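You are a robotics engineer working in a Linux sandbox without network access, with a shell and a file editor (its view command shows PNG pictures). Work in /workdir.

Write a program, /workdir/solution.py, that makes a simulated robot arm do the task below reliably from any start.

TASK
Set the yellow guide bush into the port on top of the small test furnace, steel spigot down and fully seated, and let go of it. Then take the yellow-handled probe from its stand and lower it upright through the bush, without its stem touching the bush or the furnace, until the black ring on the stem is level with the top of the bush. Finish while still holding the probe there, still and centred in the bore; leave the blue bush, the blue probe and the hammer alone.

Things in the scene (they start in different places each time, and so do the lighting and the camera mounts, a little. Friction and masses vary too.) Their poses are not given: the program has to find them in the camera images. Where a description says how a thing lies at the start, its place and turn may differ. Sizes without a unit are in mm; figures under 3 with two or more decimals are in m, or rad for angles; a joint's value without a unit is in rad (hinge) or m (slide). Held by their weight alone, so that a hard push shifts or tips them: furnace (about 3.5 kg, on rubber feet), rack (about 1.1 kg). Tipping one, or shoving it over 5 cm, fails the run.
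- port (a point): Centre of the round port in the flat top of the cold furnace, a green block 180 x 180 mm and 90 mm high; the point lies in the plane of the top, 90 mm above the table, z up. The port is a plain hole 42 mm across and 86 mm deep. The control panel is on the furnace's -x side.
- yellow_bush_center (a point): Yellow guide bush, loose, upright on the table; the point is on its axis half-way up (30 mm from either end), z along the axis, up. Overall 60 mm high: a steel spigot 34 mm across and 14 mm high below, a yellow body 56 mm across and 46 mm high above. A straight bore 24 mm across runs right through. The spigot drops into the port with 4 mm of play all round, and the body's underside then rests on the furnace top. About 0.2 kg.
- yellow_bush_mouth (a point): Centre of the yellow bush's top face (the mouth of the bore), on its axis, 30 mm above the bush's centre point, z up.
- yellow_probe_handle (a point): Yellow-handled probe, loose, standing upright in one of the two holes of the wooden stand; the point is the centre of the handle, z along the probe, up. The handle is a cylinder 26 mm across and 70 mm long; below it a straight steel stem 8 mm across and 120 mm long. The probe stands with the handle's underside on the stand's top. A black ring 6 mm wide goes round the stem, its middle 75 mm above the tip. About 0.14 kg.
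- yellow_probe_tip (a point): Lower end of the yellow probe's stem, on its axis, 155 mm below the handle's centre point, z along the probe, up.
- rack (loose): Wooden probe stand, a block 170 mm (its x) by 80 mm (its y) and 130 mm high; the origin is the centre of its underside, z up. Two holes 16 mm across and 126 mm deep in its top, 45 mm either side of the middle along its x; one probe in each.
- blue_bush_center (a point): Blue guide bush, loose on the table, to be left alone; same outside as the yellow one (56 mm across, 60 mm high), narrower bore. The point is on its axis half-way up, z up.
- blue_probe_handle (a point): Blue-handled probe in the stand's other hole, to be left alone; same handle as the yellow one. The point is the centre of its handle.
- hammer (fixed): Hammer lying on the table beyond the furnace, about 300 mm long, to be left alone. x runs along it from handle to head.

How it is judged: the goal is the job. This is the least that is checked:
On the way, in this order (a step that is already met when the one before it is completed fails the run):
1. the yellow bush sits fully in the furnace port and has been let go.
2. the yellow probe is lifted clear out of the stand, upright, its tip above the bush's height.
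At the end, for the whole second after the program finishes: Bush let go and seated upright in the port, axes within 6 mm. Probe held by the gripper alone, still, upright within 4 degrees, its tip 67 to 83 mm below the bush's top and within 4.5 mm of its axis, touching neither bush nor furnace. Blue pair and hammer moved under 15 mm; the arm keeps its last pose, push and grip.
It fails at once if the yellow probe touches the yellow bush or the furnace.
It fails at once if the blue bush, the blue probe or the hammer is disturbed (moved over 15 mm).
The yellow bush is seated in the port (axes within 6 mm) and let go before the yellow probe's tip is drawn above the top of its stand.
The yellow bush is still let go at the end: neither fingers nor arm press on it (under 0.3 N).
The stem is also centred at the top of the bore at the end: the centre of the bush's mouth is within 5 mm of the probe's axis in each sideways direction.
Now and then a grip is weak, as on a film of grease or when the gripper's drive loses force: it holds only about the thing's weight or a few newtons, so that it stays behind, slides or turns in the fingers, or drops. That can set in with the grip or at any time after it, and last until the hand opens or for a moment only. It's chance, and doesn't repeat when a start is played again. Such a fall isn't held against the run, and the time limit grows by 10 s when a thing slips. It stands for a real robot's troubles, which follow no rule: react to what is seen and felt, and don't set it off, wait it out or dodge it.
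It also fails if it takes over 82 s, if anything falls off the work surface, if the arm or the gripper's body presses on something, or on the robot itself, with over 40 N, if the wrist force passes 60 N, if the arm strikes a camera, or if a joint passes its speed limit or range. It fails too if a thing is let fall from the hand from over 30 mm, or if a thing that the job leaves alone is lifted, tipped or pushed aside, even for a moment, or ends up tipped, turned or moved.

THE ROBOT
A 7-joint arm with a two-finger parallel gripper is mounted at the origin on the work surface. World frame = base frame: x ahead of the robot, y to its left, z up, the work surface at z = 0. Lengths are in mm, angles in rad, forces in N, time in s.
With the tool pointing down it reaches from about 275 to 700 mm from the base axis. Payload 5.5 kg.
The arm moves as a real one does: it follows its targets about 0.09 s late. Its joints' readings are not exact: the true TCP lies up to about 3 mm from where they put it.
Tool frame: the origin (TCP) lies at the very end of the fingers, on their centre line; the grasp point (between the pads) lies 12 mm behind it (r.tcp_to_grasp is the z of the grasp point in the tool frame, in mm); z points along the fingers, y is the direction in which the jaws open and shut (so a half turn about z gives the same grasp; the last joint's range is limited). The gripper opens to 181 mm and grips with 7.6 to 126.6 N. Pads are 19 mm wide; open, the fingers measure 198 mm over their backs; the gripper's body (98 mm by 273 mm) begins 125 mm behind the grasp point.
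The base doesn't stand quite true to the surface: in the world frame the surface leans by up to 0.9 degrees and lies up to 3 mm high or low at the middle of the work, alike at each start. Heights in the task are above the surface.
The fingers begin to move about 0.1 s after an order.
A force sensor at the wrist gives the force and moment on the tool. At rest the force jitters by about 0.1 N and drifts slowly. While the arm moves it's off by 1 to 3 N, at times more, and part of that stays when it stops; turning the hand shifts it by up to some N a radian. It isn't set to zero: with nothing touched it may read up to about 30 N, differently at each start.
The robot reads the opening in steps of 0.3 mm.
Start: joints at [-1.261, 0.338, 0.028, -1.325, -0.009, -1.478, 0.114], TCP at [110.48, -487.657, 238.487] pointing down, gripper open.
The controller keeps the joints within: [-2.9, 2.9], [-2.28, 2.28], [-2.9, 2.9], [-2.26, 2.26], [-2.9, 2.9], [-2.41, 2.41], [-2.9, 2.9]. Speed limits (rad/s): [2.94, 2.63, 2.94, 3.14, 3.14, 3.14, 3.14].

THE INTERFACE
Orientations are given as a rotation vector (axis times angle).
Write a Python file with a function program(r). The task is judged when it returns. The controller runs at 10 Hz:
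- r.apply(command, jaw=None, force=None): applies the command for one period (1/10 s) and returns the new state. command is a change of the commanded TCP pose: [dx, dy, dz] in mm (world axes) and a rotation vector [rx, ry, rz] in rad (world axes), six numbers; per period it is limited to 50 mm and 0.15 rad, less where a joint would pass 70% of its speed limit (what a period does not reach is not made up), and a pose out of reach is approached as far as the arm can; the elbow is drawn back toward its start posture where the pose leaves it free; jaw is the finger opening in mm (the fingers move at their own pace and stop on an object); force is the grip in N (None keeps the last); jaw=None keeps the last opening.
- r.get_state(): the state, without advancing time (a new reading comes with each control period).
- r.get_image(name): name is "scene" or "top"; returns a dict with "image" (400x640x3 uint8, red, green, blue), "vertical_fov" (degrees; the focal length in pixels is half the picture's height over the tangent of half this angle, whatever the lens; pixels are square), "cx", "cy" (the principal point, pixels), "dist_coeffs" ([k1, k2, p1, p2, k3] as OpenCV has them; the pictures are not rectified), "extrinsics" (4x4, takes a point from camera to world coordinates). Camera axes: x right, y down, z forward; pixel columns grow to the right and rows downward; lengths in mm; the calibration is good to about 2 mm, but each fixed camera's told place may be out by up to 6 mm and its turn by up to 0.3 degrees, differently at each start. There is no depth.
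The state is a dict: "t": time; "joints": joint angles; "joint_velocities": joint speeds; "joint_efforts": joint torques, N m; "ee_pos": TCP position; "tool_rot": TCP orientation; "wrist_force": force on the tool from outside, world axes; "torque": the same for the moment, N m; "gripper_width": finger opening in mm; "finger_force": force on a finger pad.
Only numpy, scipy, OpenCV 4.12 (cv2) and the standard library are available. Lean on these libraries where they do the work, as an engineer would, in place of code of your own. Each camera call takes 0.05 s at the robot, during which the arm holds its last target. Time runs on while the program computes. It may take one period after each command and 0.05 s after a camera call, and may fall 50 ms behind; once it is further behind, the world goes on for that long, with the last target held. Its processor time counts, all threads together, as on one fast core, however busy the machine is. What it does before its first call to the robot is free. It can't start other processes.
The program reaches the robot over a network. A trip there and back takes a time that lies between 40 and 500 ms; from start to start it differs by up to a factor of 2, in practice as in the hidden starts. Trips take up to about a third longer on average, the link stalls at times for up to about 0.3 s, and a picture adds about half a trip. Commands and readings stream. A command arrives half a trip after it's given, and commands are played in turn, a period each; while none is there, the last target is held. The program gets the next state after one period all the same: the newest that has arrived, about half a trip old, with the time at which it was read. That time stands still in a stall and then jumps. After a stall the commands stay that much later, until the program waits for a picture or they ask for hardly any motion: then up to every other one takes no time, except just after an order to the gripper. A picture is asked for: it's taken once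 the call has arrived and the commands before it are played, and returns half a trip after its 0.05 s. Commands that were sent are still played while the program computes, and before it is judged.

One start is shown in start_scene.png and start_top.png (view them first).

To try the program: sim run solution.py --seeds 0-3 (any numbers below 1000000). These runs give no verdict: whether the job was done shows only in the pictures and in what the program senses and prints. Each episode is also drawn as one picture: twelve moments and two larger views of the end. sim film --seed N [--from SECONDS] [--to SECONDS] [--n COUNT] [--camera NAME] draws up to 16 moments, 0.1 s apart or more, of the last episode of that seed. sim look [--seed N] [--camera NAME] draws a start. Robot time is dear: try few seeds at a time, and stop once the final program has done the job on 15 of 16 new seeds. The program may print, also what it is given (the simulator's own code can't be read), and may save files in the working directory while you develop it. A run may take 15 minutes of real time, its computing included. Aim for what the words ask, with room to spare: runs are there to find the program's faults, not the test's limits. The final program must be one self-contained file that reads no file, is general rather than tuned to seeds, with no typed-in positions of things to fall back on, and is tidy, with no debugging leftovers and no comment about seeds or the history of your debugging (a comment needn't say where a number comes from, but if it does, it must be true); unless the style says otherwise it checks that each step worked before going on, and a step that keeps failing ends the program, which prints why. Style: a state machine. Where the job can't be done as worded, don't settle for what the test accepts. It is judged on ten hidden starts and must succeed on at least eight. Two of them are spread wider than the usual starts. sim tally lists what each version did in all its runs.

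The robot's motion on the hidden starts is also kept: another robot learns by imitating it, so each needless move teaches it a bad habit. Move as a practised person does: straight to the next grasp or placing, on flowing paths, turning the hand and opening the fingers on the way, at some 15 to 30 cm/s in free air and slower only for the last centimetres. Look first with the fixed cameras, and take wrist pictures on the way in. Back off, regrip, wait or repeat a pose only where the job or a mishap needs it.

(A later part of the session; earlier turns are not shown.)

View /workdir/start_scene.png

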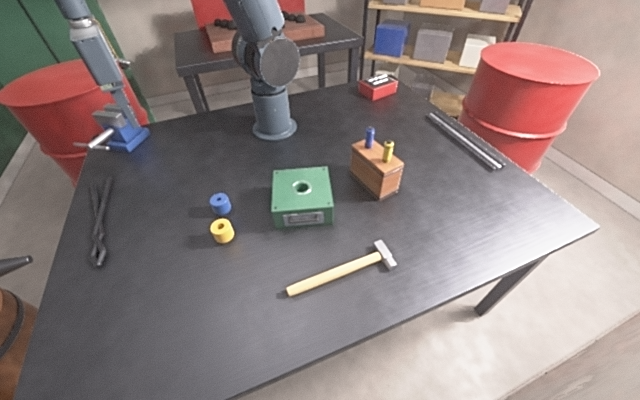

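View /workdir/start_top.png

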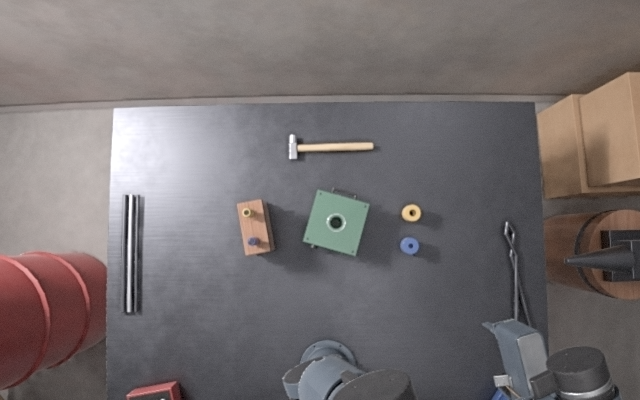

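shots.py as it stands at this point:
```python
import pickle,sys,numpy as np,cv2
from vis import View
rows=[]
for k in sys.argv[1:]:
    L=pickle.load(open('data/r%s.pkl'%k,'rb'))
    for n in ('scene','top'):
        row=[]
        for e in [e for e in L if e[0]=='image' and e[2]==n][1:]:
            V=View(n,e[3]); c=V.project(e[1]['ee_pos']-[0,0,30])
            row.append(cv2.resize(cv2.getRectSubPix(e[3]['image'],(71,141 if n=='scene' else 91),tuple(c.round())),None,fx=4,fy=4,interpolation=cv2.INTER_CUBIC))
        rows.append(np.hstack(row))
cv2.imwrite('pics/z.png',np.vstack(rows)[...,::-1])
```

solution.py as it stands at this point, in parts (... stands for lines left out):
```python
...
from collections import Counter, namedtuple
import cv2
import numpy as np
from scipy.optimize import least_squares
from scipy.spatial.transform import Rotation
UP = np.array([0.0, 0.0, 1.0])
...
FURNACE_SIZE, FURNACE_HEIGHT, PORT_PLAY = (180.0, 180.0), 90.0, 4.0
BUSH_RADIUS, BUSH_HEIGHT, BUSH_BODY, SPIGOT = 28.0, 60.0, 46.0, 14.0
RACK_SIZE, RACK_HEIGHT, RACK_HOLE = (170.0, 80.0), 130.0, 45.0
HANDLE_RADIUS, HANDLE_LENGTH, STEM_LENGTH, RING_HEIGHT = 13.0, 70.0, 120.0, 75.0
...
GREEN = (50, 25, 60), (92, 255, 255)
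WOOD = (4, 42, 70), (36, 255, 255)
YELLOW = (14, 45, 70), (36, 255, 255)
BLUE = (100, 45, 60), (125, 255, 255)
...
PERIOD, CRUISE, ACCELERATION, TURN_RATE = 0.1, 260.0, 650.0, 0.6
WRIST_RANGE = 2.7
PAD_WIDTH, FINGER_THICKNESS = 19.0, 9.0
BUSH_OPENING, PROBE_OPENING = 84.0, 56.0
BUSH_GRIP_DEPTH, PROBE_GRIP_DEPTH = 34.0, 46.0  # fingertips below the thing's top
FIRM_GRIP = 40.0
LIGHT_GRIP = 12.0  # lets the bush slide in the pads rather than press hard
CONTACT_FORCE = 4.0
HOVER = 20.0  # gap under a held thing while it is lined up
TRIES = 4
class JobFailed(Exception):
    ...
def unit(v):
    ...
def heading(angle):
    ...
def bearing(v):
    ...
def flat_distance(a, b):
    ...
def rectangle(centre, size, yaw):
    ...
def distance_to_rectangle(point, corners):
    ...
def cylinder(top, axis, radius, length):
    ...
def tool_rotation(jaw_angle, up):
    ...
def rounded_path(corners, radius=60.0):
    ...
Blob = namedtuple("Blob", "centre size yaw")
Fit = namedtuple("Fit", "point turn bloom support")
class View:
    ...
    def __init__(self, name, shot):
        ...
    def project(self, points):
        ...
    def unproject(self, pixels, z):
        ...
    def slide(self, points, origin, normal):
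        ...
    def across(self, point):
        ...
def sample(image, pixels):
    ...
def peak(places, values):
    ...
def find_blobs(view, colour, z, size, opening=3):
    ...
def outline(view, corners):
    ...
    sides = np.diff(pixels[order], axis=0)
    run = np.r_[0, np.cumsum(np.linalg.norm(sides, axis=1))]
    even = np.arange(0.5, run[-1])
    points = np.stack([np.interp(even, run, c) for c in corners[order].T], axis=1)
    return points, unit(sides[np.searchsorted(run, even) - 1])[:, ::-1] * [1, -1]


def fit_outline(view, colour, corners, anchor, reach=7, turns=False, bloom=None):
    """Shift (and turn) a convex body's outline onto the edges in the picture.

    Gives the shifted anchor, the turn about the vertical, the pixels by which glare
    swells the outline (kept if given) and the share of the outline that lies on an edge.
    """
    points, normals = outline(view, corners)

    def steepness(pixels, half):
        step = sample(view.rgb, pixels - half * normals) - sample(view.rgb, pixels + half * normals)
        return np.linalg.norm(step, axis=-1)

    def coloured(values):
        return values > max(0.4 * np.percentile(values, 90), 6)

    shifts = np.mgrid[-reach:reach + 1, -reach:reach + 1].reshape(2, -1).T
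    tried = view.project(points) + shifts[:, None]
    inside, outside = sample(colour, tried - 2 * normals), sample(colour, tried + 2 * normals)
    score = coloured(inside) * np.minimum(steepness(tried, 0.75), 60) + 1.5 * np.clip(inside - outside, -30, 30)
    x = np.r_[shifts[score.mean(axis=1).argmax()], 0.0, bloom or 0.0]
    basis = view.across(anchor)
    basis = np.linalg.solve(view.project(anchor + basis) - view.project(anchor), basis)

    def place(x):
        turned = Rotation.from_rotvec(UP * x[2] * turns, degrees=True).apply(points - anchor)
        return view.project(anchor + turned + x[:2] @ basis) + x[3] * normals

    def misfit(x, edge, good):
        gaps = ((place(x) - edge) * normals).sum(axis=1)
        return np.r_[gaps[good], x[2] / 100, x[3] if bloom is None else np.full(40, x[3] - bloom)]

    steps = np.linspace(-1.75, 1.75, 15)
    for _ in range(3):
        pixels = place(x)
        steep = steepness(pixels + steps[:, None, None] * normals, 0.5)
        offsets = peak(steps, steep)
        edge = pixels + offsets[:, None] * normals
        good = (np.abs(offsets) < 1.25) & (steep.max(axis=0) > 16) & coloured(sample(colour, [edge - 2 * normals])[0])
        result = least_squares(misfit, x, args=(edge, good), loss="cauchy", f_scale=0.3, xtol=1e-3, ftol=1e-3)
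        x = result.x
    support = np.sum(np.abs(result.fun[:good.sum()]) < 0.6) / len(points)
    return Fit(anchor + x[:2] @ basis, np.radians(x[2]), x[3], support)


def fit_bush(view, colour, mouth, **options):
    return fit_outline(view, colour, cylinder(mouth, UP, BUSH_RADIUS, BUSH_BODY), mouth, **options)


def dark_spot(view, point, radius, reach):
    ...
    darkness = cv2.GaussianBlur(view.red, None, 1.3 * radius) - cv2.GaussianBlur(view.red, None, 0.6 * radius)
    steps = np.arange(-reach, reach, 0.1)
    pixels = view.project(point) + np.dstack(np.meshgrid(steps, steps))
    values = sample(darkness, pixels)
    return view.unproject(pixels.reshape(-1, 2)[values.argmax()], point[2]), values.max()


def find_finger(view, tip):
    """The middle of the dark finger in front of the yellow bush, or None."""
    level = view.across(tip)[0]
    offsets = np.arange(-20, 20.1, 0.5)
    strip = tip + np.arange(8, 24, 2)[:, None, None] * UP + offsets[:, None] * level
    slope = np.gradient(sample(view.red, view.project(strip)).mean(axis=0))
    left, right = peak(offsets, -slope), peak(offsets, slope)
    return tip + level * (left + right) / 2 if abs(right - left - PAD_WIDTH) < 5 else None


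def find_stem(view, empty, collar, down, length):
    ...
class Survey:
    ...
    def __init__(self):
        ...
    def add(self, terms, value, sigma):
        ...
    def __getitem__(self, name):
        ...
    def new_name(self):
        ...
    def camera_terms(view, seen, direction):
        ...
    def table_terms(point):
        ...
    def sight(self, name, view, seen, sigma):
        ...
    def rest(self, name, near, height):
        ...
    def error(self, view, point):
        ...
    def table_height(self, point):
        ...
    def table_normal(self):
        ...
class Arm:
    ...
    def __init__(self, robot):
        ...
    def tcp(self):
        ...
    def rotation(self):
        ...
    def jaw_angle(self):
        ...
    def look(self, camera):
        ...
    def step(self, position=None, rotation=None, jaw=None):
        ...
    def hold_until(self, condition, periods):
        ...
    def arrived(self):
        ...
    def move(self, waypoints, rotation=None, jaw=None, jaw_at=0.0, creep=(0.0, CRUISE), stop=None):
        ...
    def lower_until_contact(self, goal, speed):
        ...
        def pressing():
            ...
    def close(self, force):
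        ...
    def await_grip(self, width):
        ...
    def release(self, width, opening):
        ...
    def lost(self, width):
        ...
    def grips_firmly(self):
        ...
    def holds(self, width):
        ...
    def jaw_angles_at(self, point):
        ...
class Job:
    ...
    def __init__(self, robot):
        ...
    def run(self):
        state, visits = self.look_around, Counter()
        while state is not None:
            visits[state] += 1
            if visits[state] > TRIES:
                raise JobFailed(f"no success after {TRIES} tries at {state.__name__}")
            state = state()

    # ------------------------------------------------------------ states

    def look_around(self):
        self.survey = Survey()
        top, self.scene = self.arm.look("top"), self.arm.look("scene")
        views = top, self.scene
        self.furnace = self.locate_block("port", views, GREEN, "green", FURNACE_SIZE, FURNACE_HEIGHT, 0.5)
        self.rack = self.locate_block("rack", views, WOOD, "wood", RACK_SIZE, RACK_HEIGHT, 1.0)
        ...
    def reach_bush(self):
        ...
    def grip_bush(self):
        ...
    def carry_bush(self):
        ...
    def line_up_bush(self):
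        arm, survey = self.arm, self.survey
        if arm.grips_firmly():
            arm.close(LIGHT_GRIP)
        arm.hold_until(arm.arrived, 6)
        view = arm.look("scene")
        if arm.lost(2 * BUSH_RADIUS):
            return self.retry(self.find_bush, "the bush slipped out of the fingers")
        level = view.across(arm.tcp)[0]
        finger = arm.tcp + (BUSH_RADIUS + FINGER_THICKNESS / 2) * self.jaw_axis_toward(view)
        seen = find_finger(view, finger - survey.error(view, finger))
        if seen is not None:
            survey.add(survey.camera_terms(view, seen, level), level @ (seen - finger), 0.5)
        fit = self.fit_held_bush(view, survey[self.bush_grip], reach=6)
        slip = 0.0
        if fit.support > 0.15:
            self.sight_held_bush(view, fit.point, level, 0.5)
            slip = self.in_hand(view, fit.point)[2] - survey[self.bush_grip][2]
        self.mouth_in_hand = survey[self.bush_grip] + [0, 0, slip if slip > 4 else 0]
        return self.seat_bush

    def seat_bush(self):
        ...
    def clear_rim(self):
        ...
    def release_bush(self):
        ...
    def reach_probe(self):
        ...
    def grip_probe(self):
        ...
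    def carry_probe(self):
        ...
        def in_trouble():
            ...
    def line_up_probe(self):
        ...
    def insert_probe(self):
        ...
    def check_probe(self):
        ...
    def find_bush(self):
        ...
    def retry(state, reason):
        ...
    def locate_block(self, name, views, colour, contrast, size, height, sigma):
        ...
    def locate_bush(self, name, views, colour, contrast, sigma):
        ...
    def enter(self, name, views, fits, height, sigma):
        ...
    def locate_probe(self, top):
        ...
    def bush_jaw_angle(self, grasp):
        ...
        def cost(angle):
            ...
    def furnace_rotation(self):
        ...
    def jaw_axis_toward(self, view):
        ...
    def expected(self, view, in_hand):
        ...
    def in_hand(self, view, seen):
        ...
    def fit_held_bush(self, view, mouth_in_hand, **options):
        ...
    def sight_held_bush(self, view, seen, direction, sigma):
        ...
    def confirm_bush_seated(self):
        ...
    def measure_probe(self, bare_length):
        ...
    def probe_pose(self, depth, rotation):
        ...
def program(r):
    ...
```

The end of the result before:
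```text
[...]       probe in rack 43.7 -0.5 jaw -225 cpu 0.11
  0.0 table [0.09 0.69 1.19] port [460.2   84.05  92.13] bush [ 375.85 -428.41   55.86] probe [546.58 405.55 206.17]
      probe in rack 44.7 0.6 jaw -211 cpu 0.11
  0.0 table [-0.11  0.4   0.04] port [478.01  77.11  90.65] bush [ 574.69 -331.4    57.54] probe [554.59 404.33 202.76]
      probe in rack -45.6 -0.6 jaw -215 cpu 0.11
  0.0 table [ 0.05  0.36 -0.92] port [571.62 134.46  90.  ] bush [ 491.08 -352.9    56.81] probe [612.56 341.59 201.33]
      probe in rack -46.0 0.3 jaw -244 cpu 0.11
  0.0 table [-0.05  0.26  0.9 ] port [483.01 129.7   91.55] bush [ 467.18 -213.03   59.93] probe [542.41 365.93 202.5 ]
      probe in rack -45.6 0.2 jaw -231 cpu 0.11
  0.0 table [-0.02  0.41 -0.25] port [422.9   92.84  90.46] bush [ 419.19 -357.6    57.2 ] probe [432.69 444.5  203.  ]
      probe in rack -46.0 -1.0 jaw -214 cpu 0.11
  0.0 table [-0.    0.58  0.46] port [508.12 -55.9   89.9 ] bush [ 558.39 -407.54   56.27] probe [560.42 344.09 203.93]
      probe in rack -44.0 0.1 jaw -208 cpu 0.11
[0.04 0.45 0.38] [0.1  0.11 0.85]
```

```bash
cd /workdir; cat > go.sh <<'E'
cat solution.py devtrace.py rec.py > dev.py; sim run dev.py --seeds $1 | sed 's/(forces smoothed.*limit)//'
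E
sh go.sh 3-6
```

```text
seed 3: ran (19.57 s, 0.12 s of it while the program computed)
  peaks : {'wrist_N': 22.72, 'joint_speed': 0.75}
  printed:
      0.4 table [ 0.11  0.44 -0.08] port [574.82   9.49  90.14] bush [ 375.14 -253.61   57.66] probe [586.53 342.06 202.73]
      3.5 grip sup 0.69 [ -0.77   0.   -33.91] jaw 134 w 55.8 port [575.2    8.93  90.26]
           finger [-12.34  12.19]
      6.6 hover sup 0.40 slip 2.7 [ -3.26  -0.01 -35.42] port [576.42   9.6   91.53]
      8.2 seat True [0.01 0.02 0.61] [ 0.5  -0.53 -0.81]
     12.0 SEATED True [-0.53 -1.25 -2.19] [0.84 0.55] felt-seen [0.98 0.77 1.37]
           stem 6.9/2.8 [0.] [-3.75]
     15.5 probe True sup 0.49 [-2.13 -0.   23.3 ] [  3.75   0.08 119.94] tip-mouth [ -1.7    0.19 -17.14] ff 40
           stem 4.3/0.9 [2.] [31.75]
     18.2 probe True sup 0.24 [-13.27  -0.    52.35] [-27.31  -1.23 116.84] tip-mouth [  14.15   40.56 -140.24] ff 40
    log 471044
seed 4: ran (14.4 s, 0.12 s of it while the program computed)
  peaks : {'wrist_N': 26.22, 'joint_speed': 0.45}
  printed:
      0.4 table [0.13 0.53 1.16] port [604.4   -5.53  91.37] bush [ 398.64 -236.39   58.74] probe [532.14 383.92 204.77]
      3.9 grip sup 0.69 [ -1.08   0.02 -34.43] jaw 135 w 56.1 port [606.85  -8.14  91.84]
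           finger [-13.65  12.45]
      7.2 hover sup 0.34 slip 0.4 [ -1.62   0.01 -34.73] port [607.12  -7.98  92.11]
      8.8 seat True [0.01 0.03 0.1 ] [ 0.22 -0.51 -0.92]
     12.8 SEATED True [-1.08 -1.05 -0.77] [0.73 0.66] felt-seen [ 1.3   0.59 -0.16]
    stopped: probe trouble
    log 447649
seed 5: ran (18.75 s, 0.11 s of it while the program computed)
  peaks : {'wrist_N': 7.3, 'joint_speed': 0.38}
  printed:
      0.3 table [-0.09  0.51  0.26] port [510.49 -55.27  89.76] bush [ 519.57 -305.93   57.5 ] probe [514.28 357.04 203.42]
      3.8 grip sup 0.68 [ -0.26   0.01 -34.31] jaw 139 w 56.1 port [511.25 -55.89  89.83]
           finger [-13.88   5.  ]
      6.3 hover sup 0.50 slip 4.3 [ -5.86   0.01 -30.98] port [514.61 -52.25  90.51]
      7.8 seat False [-0.    0.02 -3.  ] [-0.31 -0.29 -2.85]
     11.7 SEATED True [ 0.95 -2.28  0.56] [0.79 0.72] felt-seen [-1.22  2.02 -3.42]
           stem 7.2/2.1 [1.5] [0.75]
     15.1 probe True sup 0.43 [-1.81 -0.   23.6 ] [ -0.75   0.01 120.  ] tip-mouth [ 0.17  1.18 20.72] ff 40
           stem 8.9/3.8 [-1.] [-9.75]
     17.4 probe True sup 0.26 [-3.52  0.   28.41] [  8.98  -0.1  119.66] tip-mouth [ -2.66  -7.63 -79.46] ff 40
    log 456580
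seed 6: stopped at 14.51 s: the arm or the gripper's body pressed on something with over 40 N (14.51 s, 0.12 s of it while the program computed)
  peaks : {'wrist_N': 51.25, 'joint_speed': 0.78}
  printed:
      0.3 table [-0.1   0.41  0.08] port [478.15  77.05  90.69] bush [ 574.86 -331.39   57.54] probe [554.54 404.28 202.86]
      4.4 grip sup 0.27 [ -0.27   0.   -34.26] jaw 145 w 54.5 port [478.15  77.05  90.69]
           finger [-12.99   6.78]
      7.6 hover sup 0.57 slip 4.1 [ -2.03  -0.   -29.04] port [478.23  80.19  90.02]
      9.0 seat True [-0.01  0.02  1.72] [ 0.24 -0.32 -0.14]
     12.8 SEATED True [-2.16  0.29  2.87] [0.98 0.73] felt-seen [ 2.4  -0.58 -3.01]
    log 483740
seed 3 drawn, picture: /workdir/pics/film_18_3.png
seed 4 drawn, picture: /workdir/pics/film_18_4.png
seed 5 drawn, picture: /workdir/pics/film_18_5.png
seed 6 drawn, picture: /workdir/pics/film_18_6.png
4 run
```

```bash
cd /workdir; cat > jl.py <<'E'
import pickle,sys,numpy as np
from scipy.spatial.transform import Rotation as R
np.set_printoptions(precision=2,suppress=True,linewidth=200)
L=pickle.load(open('data/r%s.pkl'%sys.argv[1],'rb')); a,b,n=float(sys.argv[2]),float(sys.argv[3]),int(sys.argv[4])
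c=np.array(L[0][1]['ee_pos']); f0=L[0][1]['wrist_force']
for i,e in enumerate(L):
    s=e[1]
    if e[0]=='apply': c=c+e[2][:3]
    if a<=s['t']<=b and i%n==0: print('%5.2f'%s['t'],c.round(),s['ee_pos'].round(),s['joints'],(s['wrist_force']-f0).round(),'%.1f %.0f'%(s['gripper_width'],s['finger_force']))
E
python3 jl.py 483740 0 13 6;python3 jl.py 483740 13 15 1; echo; python3 jl.py 471044 11 19 2; python3 jl.py 447649 12 15 1
cat > shots.py <<'E'
import pickle,sys,numpy as np,cv2
from solution import View
rows=[]
for k in sys.argv[1:]:
    L=pickle.load(open('data/r%s.pkl'%k,'rb')); row=[]
    for e in [e for e in L if e[0]=='image' and e[2]=='scene'][1:]:
        V=View('scene',e[3]); c=V.project(e[1]['ee_pos']-[0,0,50])
        row.append(cv2.resize(cv2.getRectSubPix(e[3]['image'],(57,101),tuple(c.round())),None,fx=4,fy=4,interpolation=cv2.INTER_CUBIC))
    rows.append(np.hstack(row[:9]))
w=max(r.shape[1] for r in rows)
cv2.imwrite('pics/z.png',np.vstack([np.pad(r,((0,0),(0,w-r.shape[1]),(0,0))) for r in rows])[...,::-1])
E
python3 shots.py 471044 447649 456580 483740
```

View /workdir/pics/film_18_6.png

View /workdir/pics/z.png

```text
 0.00 [ 110. -487.  238.] [ 110. -487.  238.] [-1.26  0.34  0.03 -1.33 -0.01 -1.48  0.11] [0. 0. 0.] 180.8 0
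 0.65 [ 122. -484.  235.] [ 111. -487.  238.] [-1.26  0.34  0.03 -1.33 -0.01 -1.48  0.11] [-1. -0. -0.] 180.8 0
 1.25 [ 250. -441.  207.] [ 182. -463.  223.] [-1.13  0.33  0.05 -1.38 -0.02 -1.43  0.27] [-1. -1.  0.] 84.4 0
 1.86 [ 391. -394.  175.] [ 302. -420.  195.] [-0.9   0.38  0.08 -1.38 -0.03 -1.38  0.72] [-0. -0. -0.] 84.1 0
 2.45 [ 531. -347.  143.] [ 443. -377.  165.] [-0.67  0.54  0.1  -1.21 -0.05 -1.39  1.33] [ 1. -2.  0.] 84.1 0
 3.05 [ 575. -331.   55.] [ 563. -335.  116.] [-0.52  0.76  0.14 -0.97 -0.09 -1.42  1.76] [ 3. -2.  1.] 84.1 0
 3.65 [ 575. -331.   24.] [ 576. -332.   34.] [-0.51  0.83  0.12 -1.07 -0.09 -1.25  1.8 ] [ 2. -3. -0.] 84.1 0
 4.42 [ 575. -331.   24.] [ 574. -332.   23.] [-0.51  0.84  0.12 -1.08 -0.1  -1.23  1.8 ] [ 2. -2. 13.] 54.5 40
 5.03 [ 574. -327.  120.] [ 572. -330.   76.] [-0.51  0.8   0.15 -1.01 -0.1  -1.35  1.8 ] [ 3. -2. -2.] 54.5 40
 5.62 [ 547. -214.  152.] [ 559. -263.  154.] [-0.43  0.63  0.15 -1.09 -0.08 -1.43  1.84] [ 2. -3. -1.] 54.5 40
 6.22 [512. -65. 152.] [ 524. -113.  155.] [-0.18  0.44  0.1  -1.4  -0.04 -1.3   1.97] [ 1. -2. -1.] 54.5 40
 6.83 [480.  68. 149.] [488.  34. 155.] [ 0.1   0.34  0.1  -1.57 -0.03 -1.24  2.22] [ 3. -1. -1.] 54.5 40
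 7.42 [478.  76. 136.] [478.  75. 137.] [ 0.2   0.34  0.08 -1.61 -0.02 -1.19  2.3 ] [ 2. -2. -2.] 54.5 12
 8.04 [477.  78. 128.] [478.  78. 134.] [ 0.22  0.35  0.06 -1.61 -0.02 -1.18  2.3 ] [ 2. -2. -2.] 54.5 12
 8.64 [477.  78. 111.] [478.  78. 117.] [ 0.24  0.37  0.04 -1.63 -0.01 -1.14  2.29] [ 2. -2. -2.] 54.5 12
 9.24 [477.  78. 109.] [477.  78. 106.] [ 0.25  0.39  0.02 -1.64 -0.   -1.11  2.29] [ 5. -2. 11.] 54.5 12
 9.84 [477.  78. 184.] [475.  77. 139.] [ 0.26  0.36  0.01 -1.58  0.   -1.2   2.28] [ 2. -2. -0.] 84.1 0
10.43 [498. 167. 248.] [488. 119. 247.] [ 0.29  0.32  0.07 -1.32 -0.01 -1.49  2.37] [ 1. -3. -0.] 72.1 0
11.03 [534. 316. 260.] [522. 264. 260.] [ 0.45  0.51  0.2  -1.   -0.09 -1.64  2.6 ] [ 0. -1.  1.] 56.1 0
11.64 [555. 407. 217.] [551. 398. 247.] [ 0.59  0.82  0.4  -0.45 -0.29 -1.89  2.74] [ 2. -1.  1.] 56.1 0
12.22 [555. 408. 156.] [554. 410. 170.] [ 0.6   0.81  0.31 -0.71 -0.22 -1.64  2.75] [ 2. -1.  0.] 56.1 0
12.93 [555. 408. 160.] [555. 408. 157.] [ 0.6   0.81  0.3  -0.75 -0.21 -1.6   2.75] [ 2. -1. 10.] 25.2 40
13.03 [555. 408. 169.] [555. 408. 157.] [ 0.6   0.81  0.3  -0.75 -0.21 -1.6   2.75] [ 2. -1. 10.] 25.2 40
13.12 [555. 408. 184.] [554. 406. 159.] [ 0.6   0.81  0.3  -0.74 -0.21 -1.61  2.75] [ 2. -1. -3.] 25.2 40
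13.22 [555. 407. 206.] [553. 404. 170.] [ 0.6   0.81  0.3  -0.71 -0.21 -1.65  2.75] [ 3. -2. -3.] 25.2 40
13.32 [555. 407. 231.] [555. 403. 189.] [ 0.6   0.81  0.32 -0.65 -0.22 -1.7   2.75] [ 2. -3. -3.] 25.2 40
13.43 [555. 407. 256.] [557. 402. 215.] [ 0.6   0.81  0.35 -0.56 -0.25 -1.78  2.75] [-0. -1. -3.] 25.2 40
13.53 [555. 407. 282.] [561. 397. 244.] [ 0.61  0.84  0.41 -0.42 -0.34 -1.9   2.74] [-2.  1. -3.] 25.2 40
13.63 [555. 405. 305.] [564. 401. 260.] [ 0.6   0.88  0.59 -0.25 -0.52 -2.03  2.73] [ 9. -6.  4.] 25.2 40
13.72 [554. 398. 322.] [556. 405. 252.] [ 0.56  0.88  0.79 -0.27 -0.65 -2.06  2.75] [ 4.  1. -5.] 25.2 40
13.82 [551. 388. 334.] [551. 403. 256.] [ 0.5   0.87  0.99 -0.32 -0.79 -2.1   2.78] [ 2.  1. -4.] 25.2 40
13.93 [548. 373. 341.] [547. 401. 272.] [ 0.44  0.85  1.16 -0.35 -0.89 -2.14  2.8 ] [ 4.  0. -3.] 25.2 40
14.03 [543. 353. 343.] [544. 394. 282.] [ 0.44  0.83  1.13 -0.33 -0.86 -2.15  2.79] [ 1. -1. -1.] 25.2 40
14.12 [537. 328. 342.] [544. 373. 289.] [ 0.5   0.84  0.93 -0.26 -0.74 -2.17  2.74] [ 1. -2. -1.] 25.2 40
14.22 [532. 304. 340.] [545. 348. 295.] [ 0.57  0.88  0.72 -0.1  -0.64 -2.22  2.67] [ 2. -4.  0.] 25.2 40
14.33 [526. 279. 339.] [543. 327. 292.] [ 0.63  0.98  0.57  0.13 -0.61 -2.31  2.57] [ 3. -3.  0.] 25.2 40
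14.43 [520. 254. 337.] [540. 307. 284.] [ 0.65  1.05  0.55  0.28 -0.66 -2.37  2.48] [ 0. -2. -2.] 25.2 40

11.11 [588. 342. 180.] [588. 342. 208.] [ 0.49  0.78  0.34 -0.64 -0.24 -1.73  2.65] [ 0. -0. -2.] 56.1 0
11.32 [588. 342. 161.] [589. 341. 183.] [ 0.49  0.78  0.31 -0.73 -0.21 -1.65  2.65] [-0. -1. -1.] 56.1 0
11.52 [588. 342. 158.] [589. 341. 164.] [ 0.49  0.78  0.29 -0.79 -0.2  -1.59  2.65] [ 1. -0. -1.] 56.1 0
11.77 [588. 342. 158.] [588. 341. 158.] [ 0.49  0.78  0.28 -0.81 -0.19 -1.57  2.65] [ 0. -1. -0.] 42.5 0
11.97 [588. 342. 158.] [588. 342. 158.] [ 0.49  0.78  0.28 -0.81 -0.19 -1.57  2.65] [ 0. -1. -2.] 25.2 40
12.18 [588. 342. 170.] [589. 342. 159.] [ 0.49  0.78  0.28 -0.81 -0.19 -1.57  2.65] [ 1. -1. -2.] 25.2 40
12.38 [588. 342. 207.] [586. 339. 170.] [ 0.49  0.78  0.28 -0.77 -0.19 -1.61  2.65] [-0.  1. -3.] 25.2 40
12.57 [588. 341. 257.] [587. 338. 212.] [ 0.49  0.78  0.32 -0.65 -0.22 -1.73  2.65] [ 0. -1. -3.] 25.2 40
12.78 [588. 339. 306.] [592. 335. 264.] [ 0.5   0.82  0.43 -0.4  -0.35 -1.94  2.65] [-1. -1.  1.] 25.2 40
12.97 [588. 323. 334.] [587. 344. 274.] [ 0.43  0.83  0.84 -0.35 -0.67 -2.06  2.66] [-0.  2. -5.] 25.2 40
13.17 [586. 287. 344.] [584. 339. 295.] [ 0.35  0.81  1.11 -0.36 -0.85 -2.14  2.67] [-4.  4. -2.] 25.2 40
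13.38 [585. 237. 341.] [585. 301. 304.] [ 0.31  0.74  0.89 -0.47 -0.62 -2.07  2.66] [ 2. -0.  1.] 25.2 40
13.57 [583. 187. 338.] [585. 242. 306.] [ 0.22  0.63  0.7  -0.67 -0.42 -1.94  2.61] [-1. -2. -4.] 25.2 40
13.78 [581. 137. 334.] [583. 194. 303.] [ 0.14  0.56  0.61 -0.79 -0.33 -1.86  2.54] [ 1. -2. -1.] 25.2 40
13.97 [579.  87. 331.] [581. 144. 299.] [ 0.07  0.52  0.54 -0.88 -0.27 -1.81  2.45] [-1.  0. -2.] 25.2 40
14.17 [578.  38. 327.] [579.  96. 296.] [ 0.01  0.49  0.48 -0.93 -0.23 -1.77  2.36] [-0. -1. -2.] 25.2 40
14.38 [577.  10. 319.] [578.  46. 292.] [-0.05  0.47  0.43 -0.97 -0.2  -1.74  2.26] [ 1. -1. -1.] 25.2 40
14.57 [576.   7. 304.] [577.  16. 283.] [-0.09  0.47  0.39 -1.   -0.18 -1.71  2.2 ] [ 0. -3. -2.] 25.2 40
14.78 [576.   7. 301.] [577.   9. 269.] [-0.09  0.47  0.36 -1.04 -0.16 -1.67  2.18] [ 1. -1. -3.] 25.2 40
14.97 [576.   7. 301.] [576.   9. 265.] [-0.08  0.47  0.34 -1.05 -0.16 -1.66  2.18] [ 0. -1. -1.] 25.2 40
15.17 [576.   7. 301.] [574.  10. 262.] [-0.07  0.47  0.33 -1.05 -0.15 -1.66  2.17] [ 0. -1. -2.] 25.2 40
15.50 [576.   7. 301.] [576.  10. 263.] [-0.06  0.48  0.31 -1.04 -0.14 -1.66  2.17] [ 1. -1. -2.] 25.2 40
15.60 [577.   7. 298.] [576.  10. 263.] [-0.06  0.48  0.31 -1.04 -0.14 -1.66  2.17] [ 1. -1. -2.] 25.2 40
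15.80 [577.   8. 287.] [580.  12. 262.] [-0.05  0.48  0.3  -1.04 -0.14 -1.64  2.17] [ 1. -1. -1.] 25.2 40
16.00 [577.   8. 277.] [579.  12. 250.] [-0.04  0.48  0.28 -1.06 -0.13 -1.62  2.16] [ 1. -1. -2.] 25.2 40
16.20 [577.   8. 266.] [578.  12. 239.] [-0.03  0.49  0.26 -1.09 -0.12 -1.59  2.16] [ 0. -1. -2.] 25.2 40
16.40 [577.   9. 256.] [578.  12. 228.] [-0.03  0.49  0.25 -1.12 -0.12 -1.56  2.16] [-0. -1. -2.] 25.2 40
16.60 [577.   9. 245.] [578.  12. 218.] [-0.02  0.49  0.23 -1.14 -0.11 -1.53  2.15] [ 0. -0. -2.] 25.2 40
16.80 [577.   9. 234.] [577.  12. 207.] [-0.01  0.5   0.22 -1.16 -0.11 -1.5   2.15] [ 1. -1. -3.] 25.2 40
17.00 [577.   9. 224.] [577.  12. 197.] [-0.    0.5   0.21 -1.18 -0.1  -1.47  2.15] [ 1. -1. -2.] 25.2 40
17.20 [577.   9. 213.] [577.  12. 186.] [ 0.    0.51  0.19 -1.2  -0.1  -1.44  2.15] [ 1. -0. -2.] 25.2 40
17.40 [577.   9. 205.] [577.  12. 175.] [ 0.01  0.52  0.18 -1.22 -0.09 -1.42  2.14] [ 0. -1. -2.] 25.2 40
17.60 [577.   9. 205.] [577.  12. 167.] [ 0.01  0.52  0.17 -1.24 -0.09 -1.4   2.14] [ 0. -1. -2.] 25.2 40
17.80 [577.   9. 205.] [576.  12. 167.] [ 0.02  0.52  0.17 -1.24 -0.09 -1.39  2.14] [ 1. -1. -2.] 25.2 40
18.00 [577.   9. 205.] [576.  12. 166.] [ 0.02  0.52  0.16 -1.24 -0.08 -1.39  2.14] [ 1. -1. -2.] 25.2 40
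18.23 [577.   9. 205.] [576.  12. 166.] [ 0.02  0.53  0.15 -1.24 -0.08 -1.39  2.13] [ 1. -1. -2.] 25.2 40
12.04 [535. 381. 172.] [536. 381. 195.] [ 0.58  0.7   0.28 -0.85 -0.18 -1.6   2.73] [-0.  1. -1.] 56.1 0
12.14 [535. 381. 163.] [537. 382. 186.] [ 0.58  0.7   0.27 -0.88 -0.17 -1.57  2.73] [-0.  2.  1.] 56.1 0
12.24 [535. 381. 159.] [536. 382. 176.] [ 0.58  0.7   0.26 -0.9  -0.16 -1.55  2.73] [-0.  3. -0.] 56.1 0
12.34 [535. 381. 159.] [535. 381. 166.] [ 0.58  0.7   0.25 -0.92 -0.16 -1.52  2.73] [-0.  2. -0.] 56.1 0
12.57 [535. 381. 159.] [535. 381. 160.] [ 0.59  0.71  0.24 -0.94 -0.15 -1.51  2.73] [-0.  2. -0.] 41.0 0
12.57 [535. 381. 159.] [535. 381. 160.] [ 0.59  0.71  0.24 -0.94 -0.15 -1.51  2.73] [-0.  2. -0.] 41.0 0
12.78 [535. 381. 159.] [535. 381. 160.] [ 0.59  0.71  0.24 -0.94 -0.15 -1.51  2.72] [-0.  2. -1.] 25.2 40
12.78 [535. 381. 159.] [535. 381. 160.] [ 0.59  0.71  0.24 -0.94 -0.15 -1.51  2.72] [-0.  2. -1.] 25.2 40
12.88 [535. 381. 162.] [535. 381. 160.] [ 0.59  0.71  0.24 -0.94 -0.15 -1.51  2.72] [-1.  2. -0.] 25.2 34
12.97 [535. 381. 172.] [535. 381. 160.] [ 0.59  0.71  0.24 -0.94 -0.15 -1.51  2.72] [-1.  2.  0.] 25.2 34
```

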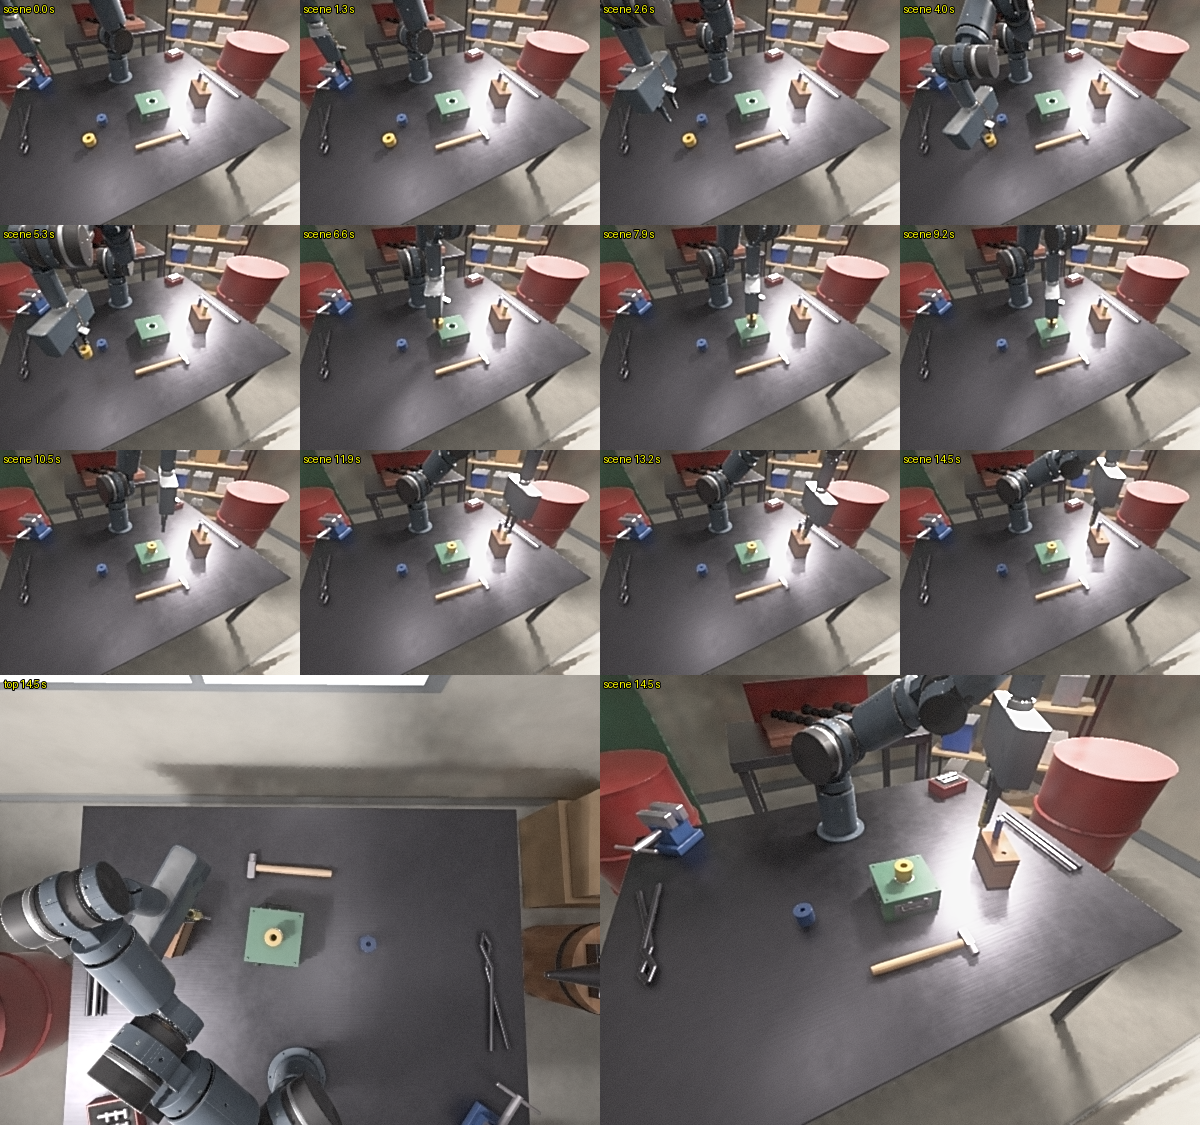

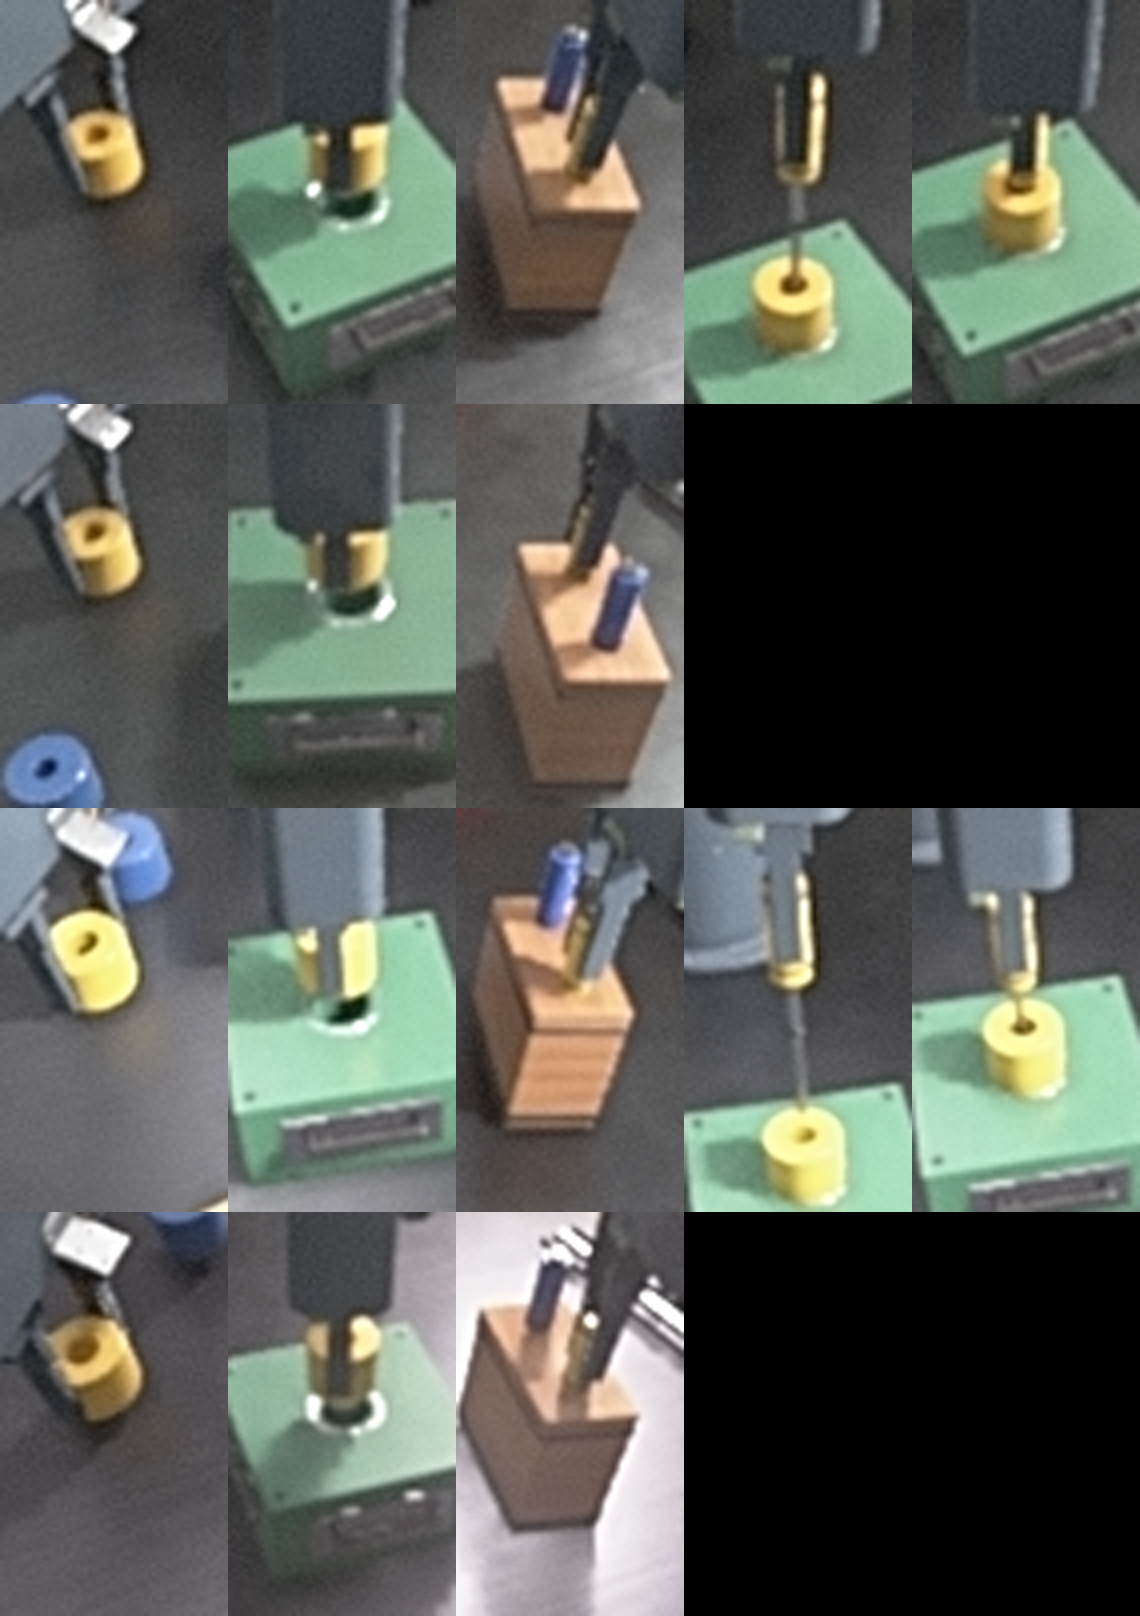

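```bash
cd /workdir; cp solution.py v1.py; mkdir -p data/v1; cp data/r*.pkl data/v1/; cat > kin.py <<'E'
import pickle,glob,numpy as np
from scipy.spatial.transform import Rotation as R
import itertools
np.set_printoptions(precision=2,suppress=True,linewidth=200)
S=[e[1] for f in glob.glob('data/r*.pkl') for e in pickle.load(open(f,'rb'))]
q=np.array([s['joints'] for s in S]); p=np.array([s['ee_pos'] for s in S]); z=R.from_rotvec([s['tool_rot'] for s in S]).apply([0,0,1])
for sg in itertools.product((1,-1),repeat=2):
    r1=R.from_euler('ZY',q[:,:2]); r2=r1*R.from_euler('ZY',q[:,2:4]*sg)
    A=np.stack([np.tile([0,0,1.],(len(q),1)),r1.apply([0,0,1]),r2.apply([0,0,1]),z],2).reshape(-1,4)
    x,res=np.linalg.lstsq(A,p.ravel(),rcond=None)[:2]; print(sg,x,np.sqrt(res/len(A)))
E
python3 kin.py
cat > replay.py <<'E'
import pickle,sys,numpy as np,cv2
class Replay:
    def __init__(s,f): s.L=pickle.load(open(f,'rb')); s.i=0
    def n(s): s.i+=1; return s.L[s.i-1]
    def get_state(s): return s.n()[1]
    def apply(s,*a,**k): return s.n()[1]
    def get_image(s,n): return s.n()[3]
def calls(src,f,names=('fit_outline','find_finger','find_stem')):
    G={}; exec(open(src).read(),G); out=[]
    def wrap(n,fn):
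        def w(*a,**k):
            r=fn(*a,**k); fr=sys._getframe(1); st=[]
            while fr.f_code.co_name!='run': st.append(fr.f_code.co_name); fr=fr.f_back
            out.append((n,st[-1],a,k,r)); return r
        return w
    for n in names: G[n]=wrap(n,G[n])
    try: G['program'](Replay(f))
    except IndexError: pass
    return out,G
def draw(G,a,r,z=7,h=20):
    v,_,corners,anchor=a[:4]; p=v.project(G['outline'](v,corners+r.point-anchor)[0]); p0=v.project(G['outline'](v,corners)[0]); c=p.mean(0).astype(int)
    im=cv2.resize(v.rgb[c[1]-h:c[1]+h,c[0]-h:c[0]+h].astype(np.uint8),None,fx=z,fy=z,interpolation=cv2.INTER_CUBIC)
    for q in p[::2]: cv2.circle(im,tuple(((q-c+h+.5)*z).astype(int)),1,(255,0,0),-1)
    cv2.putText(im,'%.2f b%.2f'%(r.support,r.bloom),(3,14),0,.5,(255,255,255)); return im
E
cat > t3.py <<'E'
from replay import *
np.set_printoptions(precision=0,suppress=True,linewidth=250)
rows=[]
for k in '471044 447649 456580 483740'.split():
    out,G=calls('v1.py','data/v1/r%s.pkl'%k); row=[]
    for n,st,a,kw,r in out:
        if n=='fit_outline' and a[1] is a[0].yellow and (a[0].name=='scene' or st!='look_around'): row.append(draw(G,a,r))
        if n=='find_finger':
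            v,tip=a; o=np.arange(-26,27,2.); strip=tip+np.arange(8,24,2)[:,None,None]*G['UP']+o[:,None]*v.across(tip)[0]
            print(o); print(G['sample'](v.red,v.project(strip)).mean(0)); print(G['sample'](v.yellow,v.project(strip)).mean(0))
    rows.append(np.hstack(row))
w=max(r.shape[1] for r in rows)
cv2.imwrite('pics/z.png',np.vstack([np.pad(r,((0,0),(0,w-r.shape[1]),(0,0))) for r in rows])[...,::-1])
E
python3 t3.py
```

View /workdir/pics/z.png

```text
(1, 1) [-612.79 1001.28  -80.89   20.24] [84.05]
(1, -1) [-2268.39   517.69   323.46 -2046.85] [25.34]
(-1, 1) [ 265.83 1014.11  -69.27  917.6 ] [85.09]
(-1, -1) [1347.9   566.18  299.02 1615.02] [38.88]
[-26. -24. -22. -20. -18. -16. -14. -12. -10.  -8.  -6.  -4.  -2.   0.   2.   4.   6.   8.  10.  12.  14.  16.  18.  20.  22.  24.  26.]
[130. 122. 114. 110. 110. 108.  96.  75.  57.  50.  49.  49.  48.  48.  53.  65.  86. 107. 124. 145. 171. 196. 214. 228. 237. 236. 224.]
[11. 20. 30. 35. 33. 30. 24. 18. 12.  7.  1. -2. -2.  2.  9. 15. 23. 34. 44. 53. 62. 69. 73. 74. 72. 67. 60.]
stopped: probe trouble
[-26. -24. -22. -20. -18. -16. -14. -12. -10.  -8.  -6.  -4.  -2.   0.   2.   4.   6.   8.  10.  12.  14.  16.  18.  20.  22.  24.  26.]
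[132. 122. 115. 114. 114. 105.  86.  66.  56.  56.  58.  56.  55.  57.  70.  90. 107. 123. 140. 162. 189. 212. 229. 237. 241. 230. 197.]
[12. 22. 30. 32. 30. 26. 20. 15.  9.  4. -0. -0.  2.  6. 13. 20. 27. 37. 47. 56. 62. 67. 69. 67. 63. 58. 45.]
[-26. -24. -22. -20. -18. -16. -14. -12. -10.  -8.  -6.  -4.  -2.   0.   2.   4.   6.   8.  10.  12.  14.  16.  18.  20.  22.  24.  26.]
[136. 151. 157. 160. 156. 147. 131. 113. 105. 109. 113. 114. 109. 101. 112. 149. 216. 255. 256. 253. 251. 249. 248. 247. 248. 246. 242.]
[ 30.  41.  50.  52.  49.  44.  35.  23.  11.   0.  -8. -10.  -7.   2.  18.  35.  50.  67.  80.  87.  91.  91.  87.  81.  70.  57.  45.]
[-26. -24. -22. -20. -18. -16. -14. -12. -10.  -8.  -6.  -4.  -2.   0.   2.   4.   6.   8.  10.  12.  14.  16.  18.  20.  22.  24.  26.]
[133. 115. 108. 110. 112. 109.  99.  84.  75.  69.  68.  70.  70.  70.  70.  76.  88. 101. 112. 117. 121. 118. 113. 111. 125. 149. 170.]
[15. 22. 27. 27. 25. 22. 19. 14. 10.  6.  4.  3.  2.  4.  6. 10. 15. 19. 23. 27. 29. 30. 31. 31. 29. 24. 18.]
```

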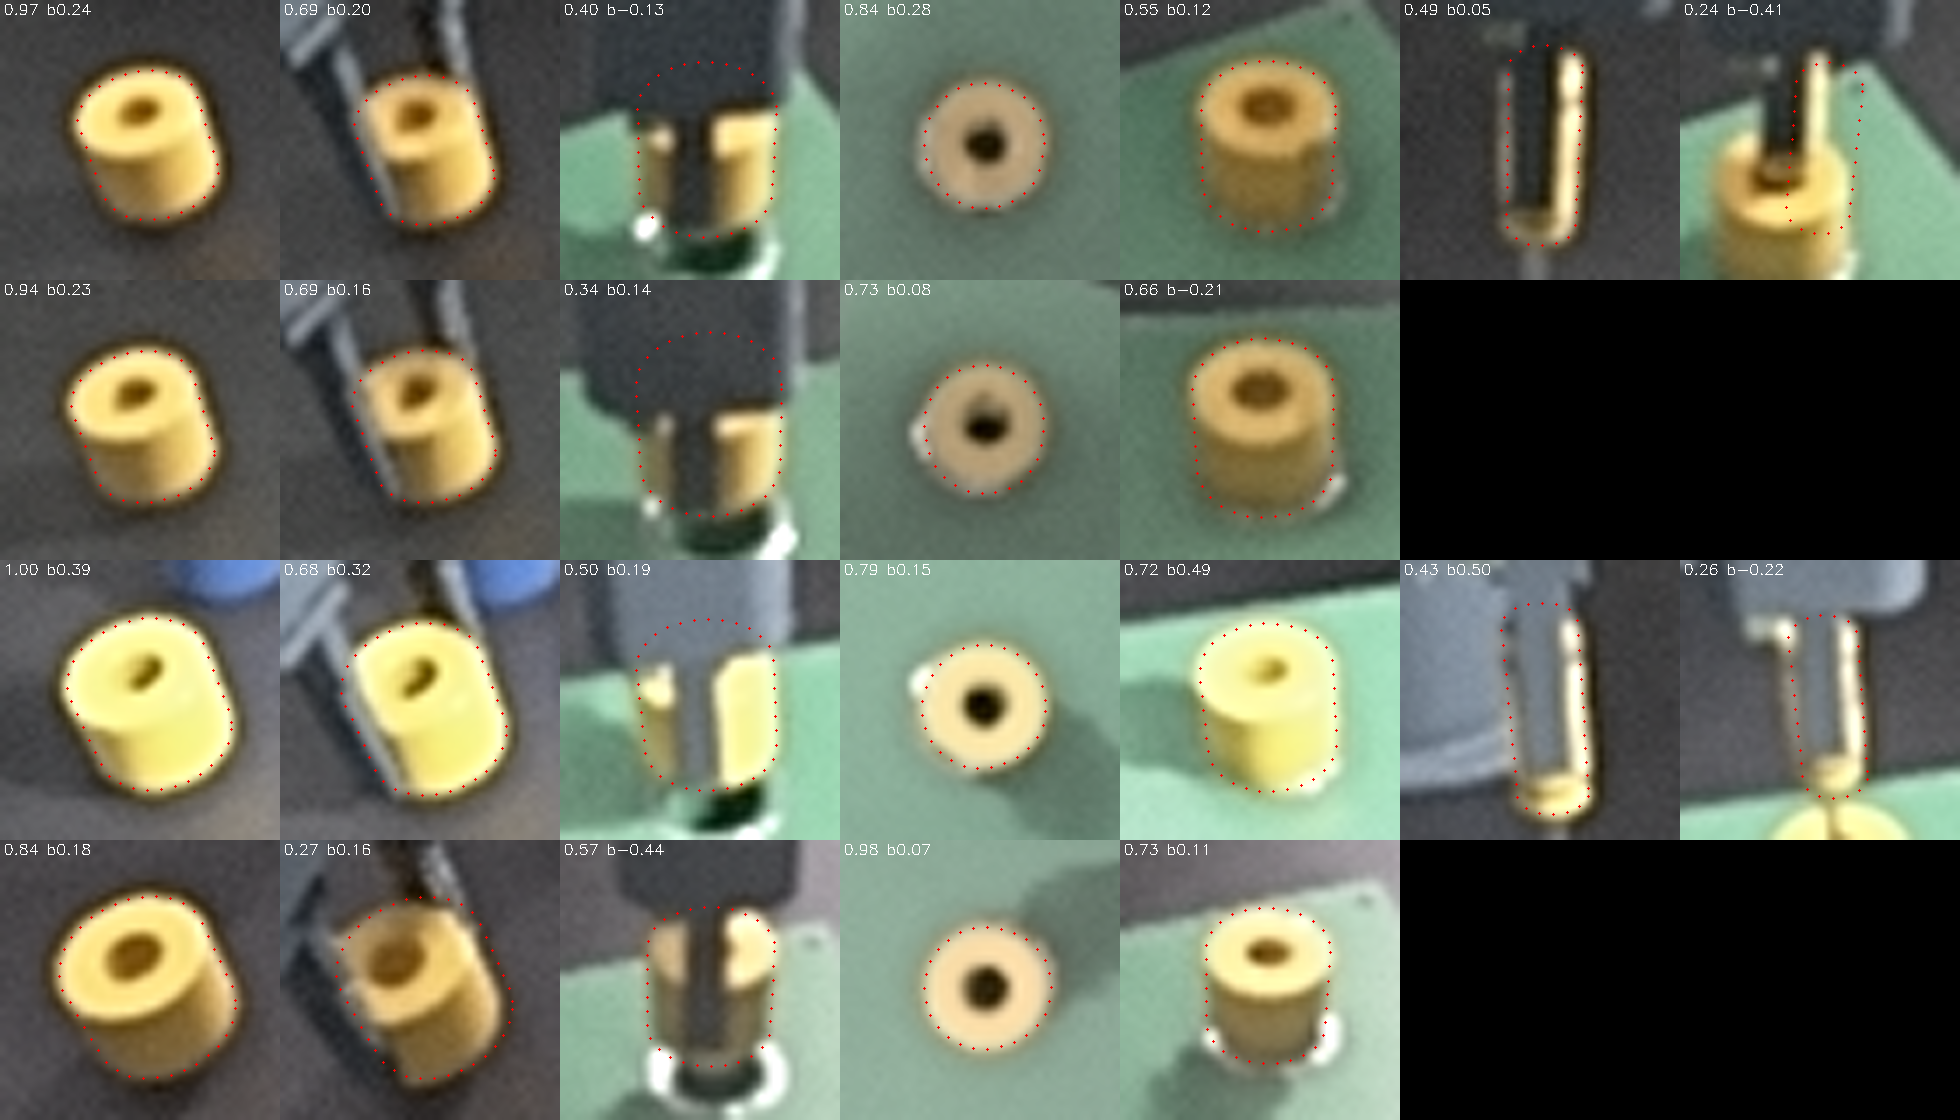

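```bash
cd /workdir; cat > kin.py <<'E'
import pickle,glob,numpy as np
from scipy.spatial.transform import Rotation as R
import itertools
np.set_printoptions(precision=2,suppress=True,linewidth=200)
S=[e[1] for f in glob.glob('data/r*.pkl') for e in pickle.load(open(f,'rb'))]
q=np.array([s['joints'] for s in S]); p=np.array([s['ee_pos'] for s in S]); T=R.from_rotvec([s['tool_rot'] for s in S])
def frames(q,sg):
    r=R.identity(len(q)); F=[]
    for i,a in enumerate('zyzyzyz'): r=r*R.from_euler(a,q[:,i:i+1]*sg[i]); F.append(r)
    return F
def err(sg):
    d=frames(q,sg)[-1].inv()*T; return (d*d[0].inv()).magnitude().mean()
sg=min(([1,1,a,-1,b,-1,c] for a,b,c in itertools.product((1,-1),repeat=3)),key=err); print(sg,err(sg),(frames(q,sg)[-1].inv()*T)[0].as_rotvec())
F=[f.as_matrix() for f in frames(q,sg)]
cols={'d1':np.tile([0,0,1.],(len(q),1)),'x1':F[0][:,:,0],'y1':F[0][:,:,1],'x2':F[1][:,:,0],'z2':F[1][:,:,2],'x3':F[2][:,:,0],'y3':F[2][:,:,1],'x4':F[3][:,:,0],'z4':F[3][:,:,2],'x5':F[4][:,:,0],'y5':F[4][:,:,1],'x6':F[5][:,:,0],'z6':F[5][:,:,2]}
A=np.stack(list(cols.values()),2).reshape(-1,len(cols)); x,res=np.linalg.lstsq(A,p.ravel(),rcond=None)[:2]; print(dict(zip(cols,x.round(1).tolist())),np.sqrt(res/len(A)))
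E
python3 kin.py
```

```text
[1, 1, 1, -1, 1, -1, 1] 7.916465867599083e-16 [-0.   -0.    3.14]
{'d1': 321.5, 'x1': 0.0, 'y1': 99.8, 'x2': -0.0, 'z2': 430.7, 'x3': 0.0, 'y3': -89.0, 'x4': 0.0, 'z4': 352.7, 'x5': 0.0, 'y5': -63.8, 'x6': -0.0, 'z6': 456.0} [0.]
```

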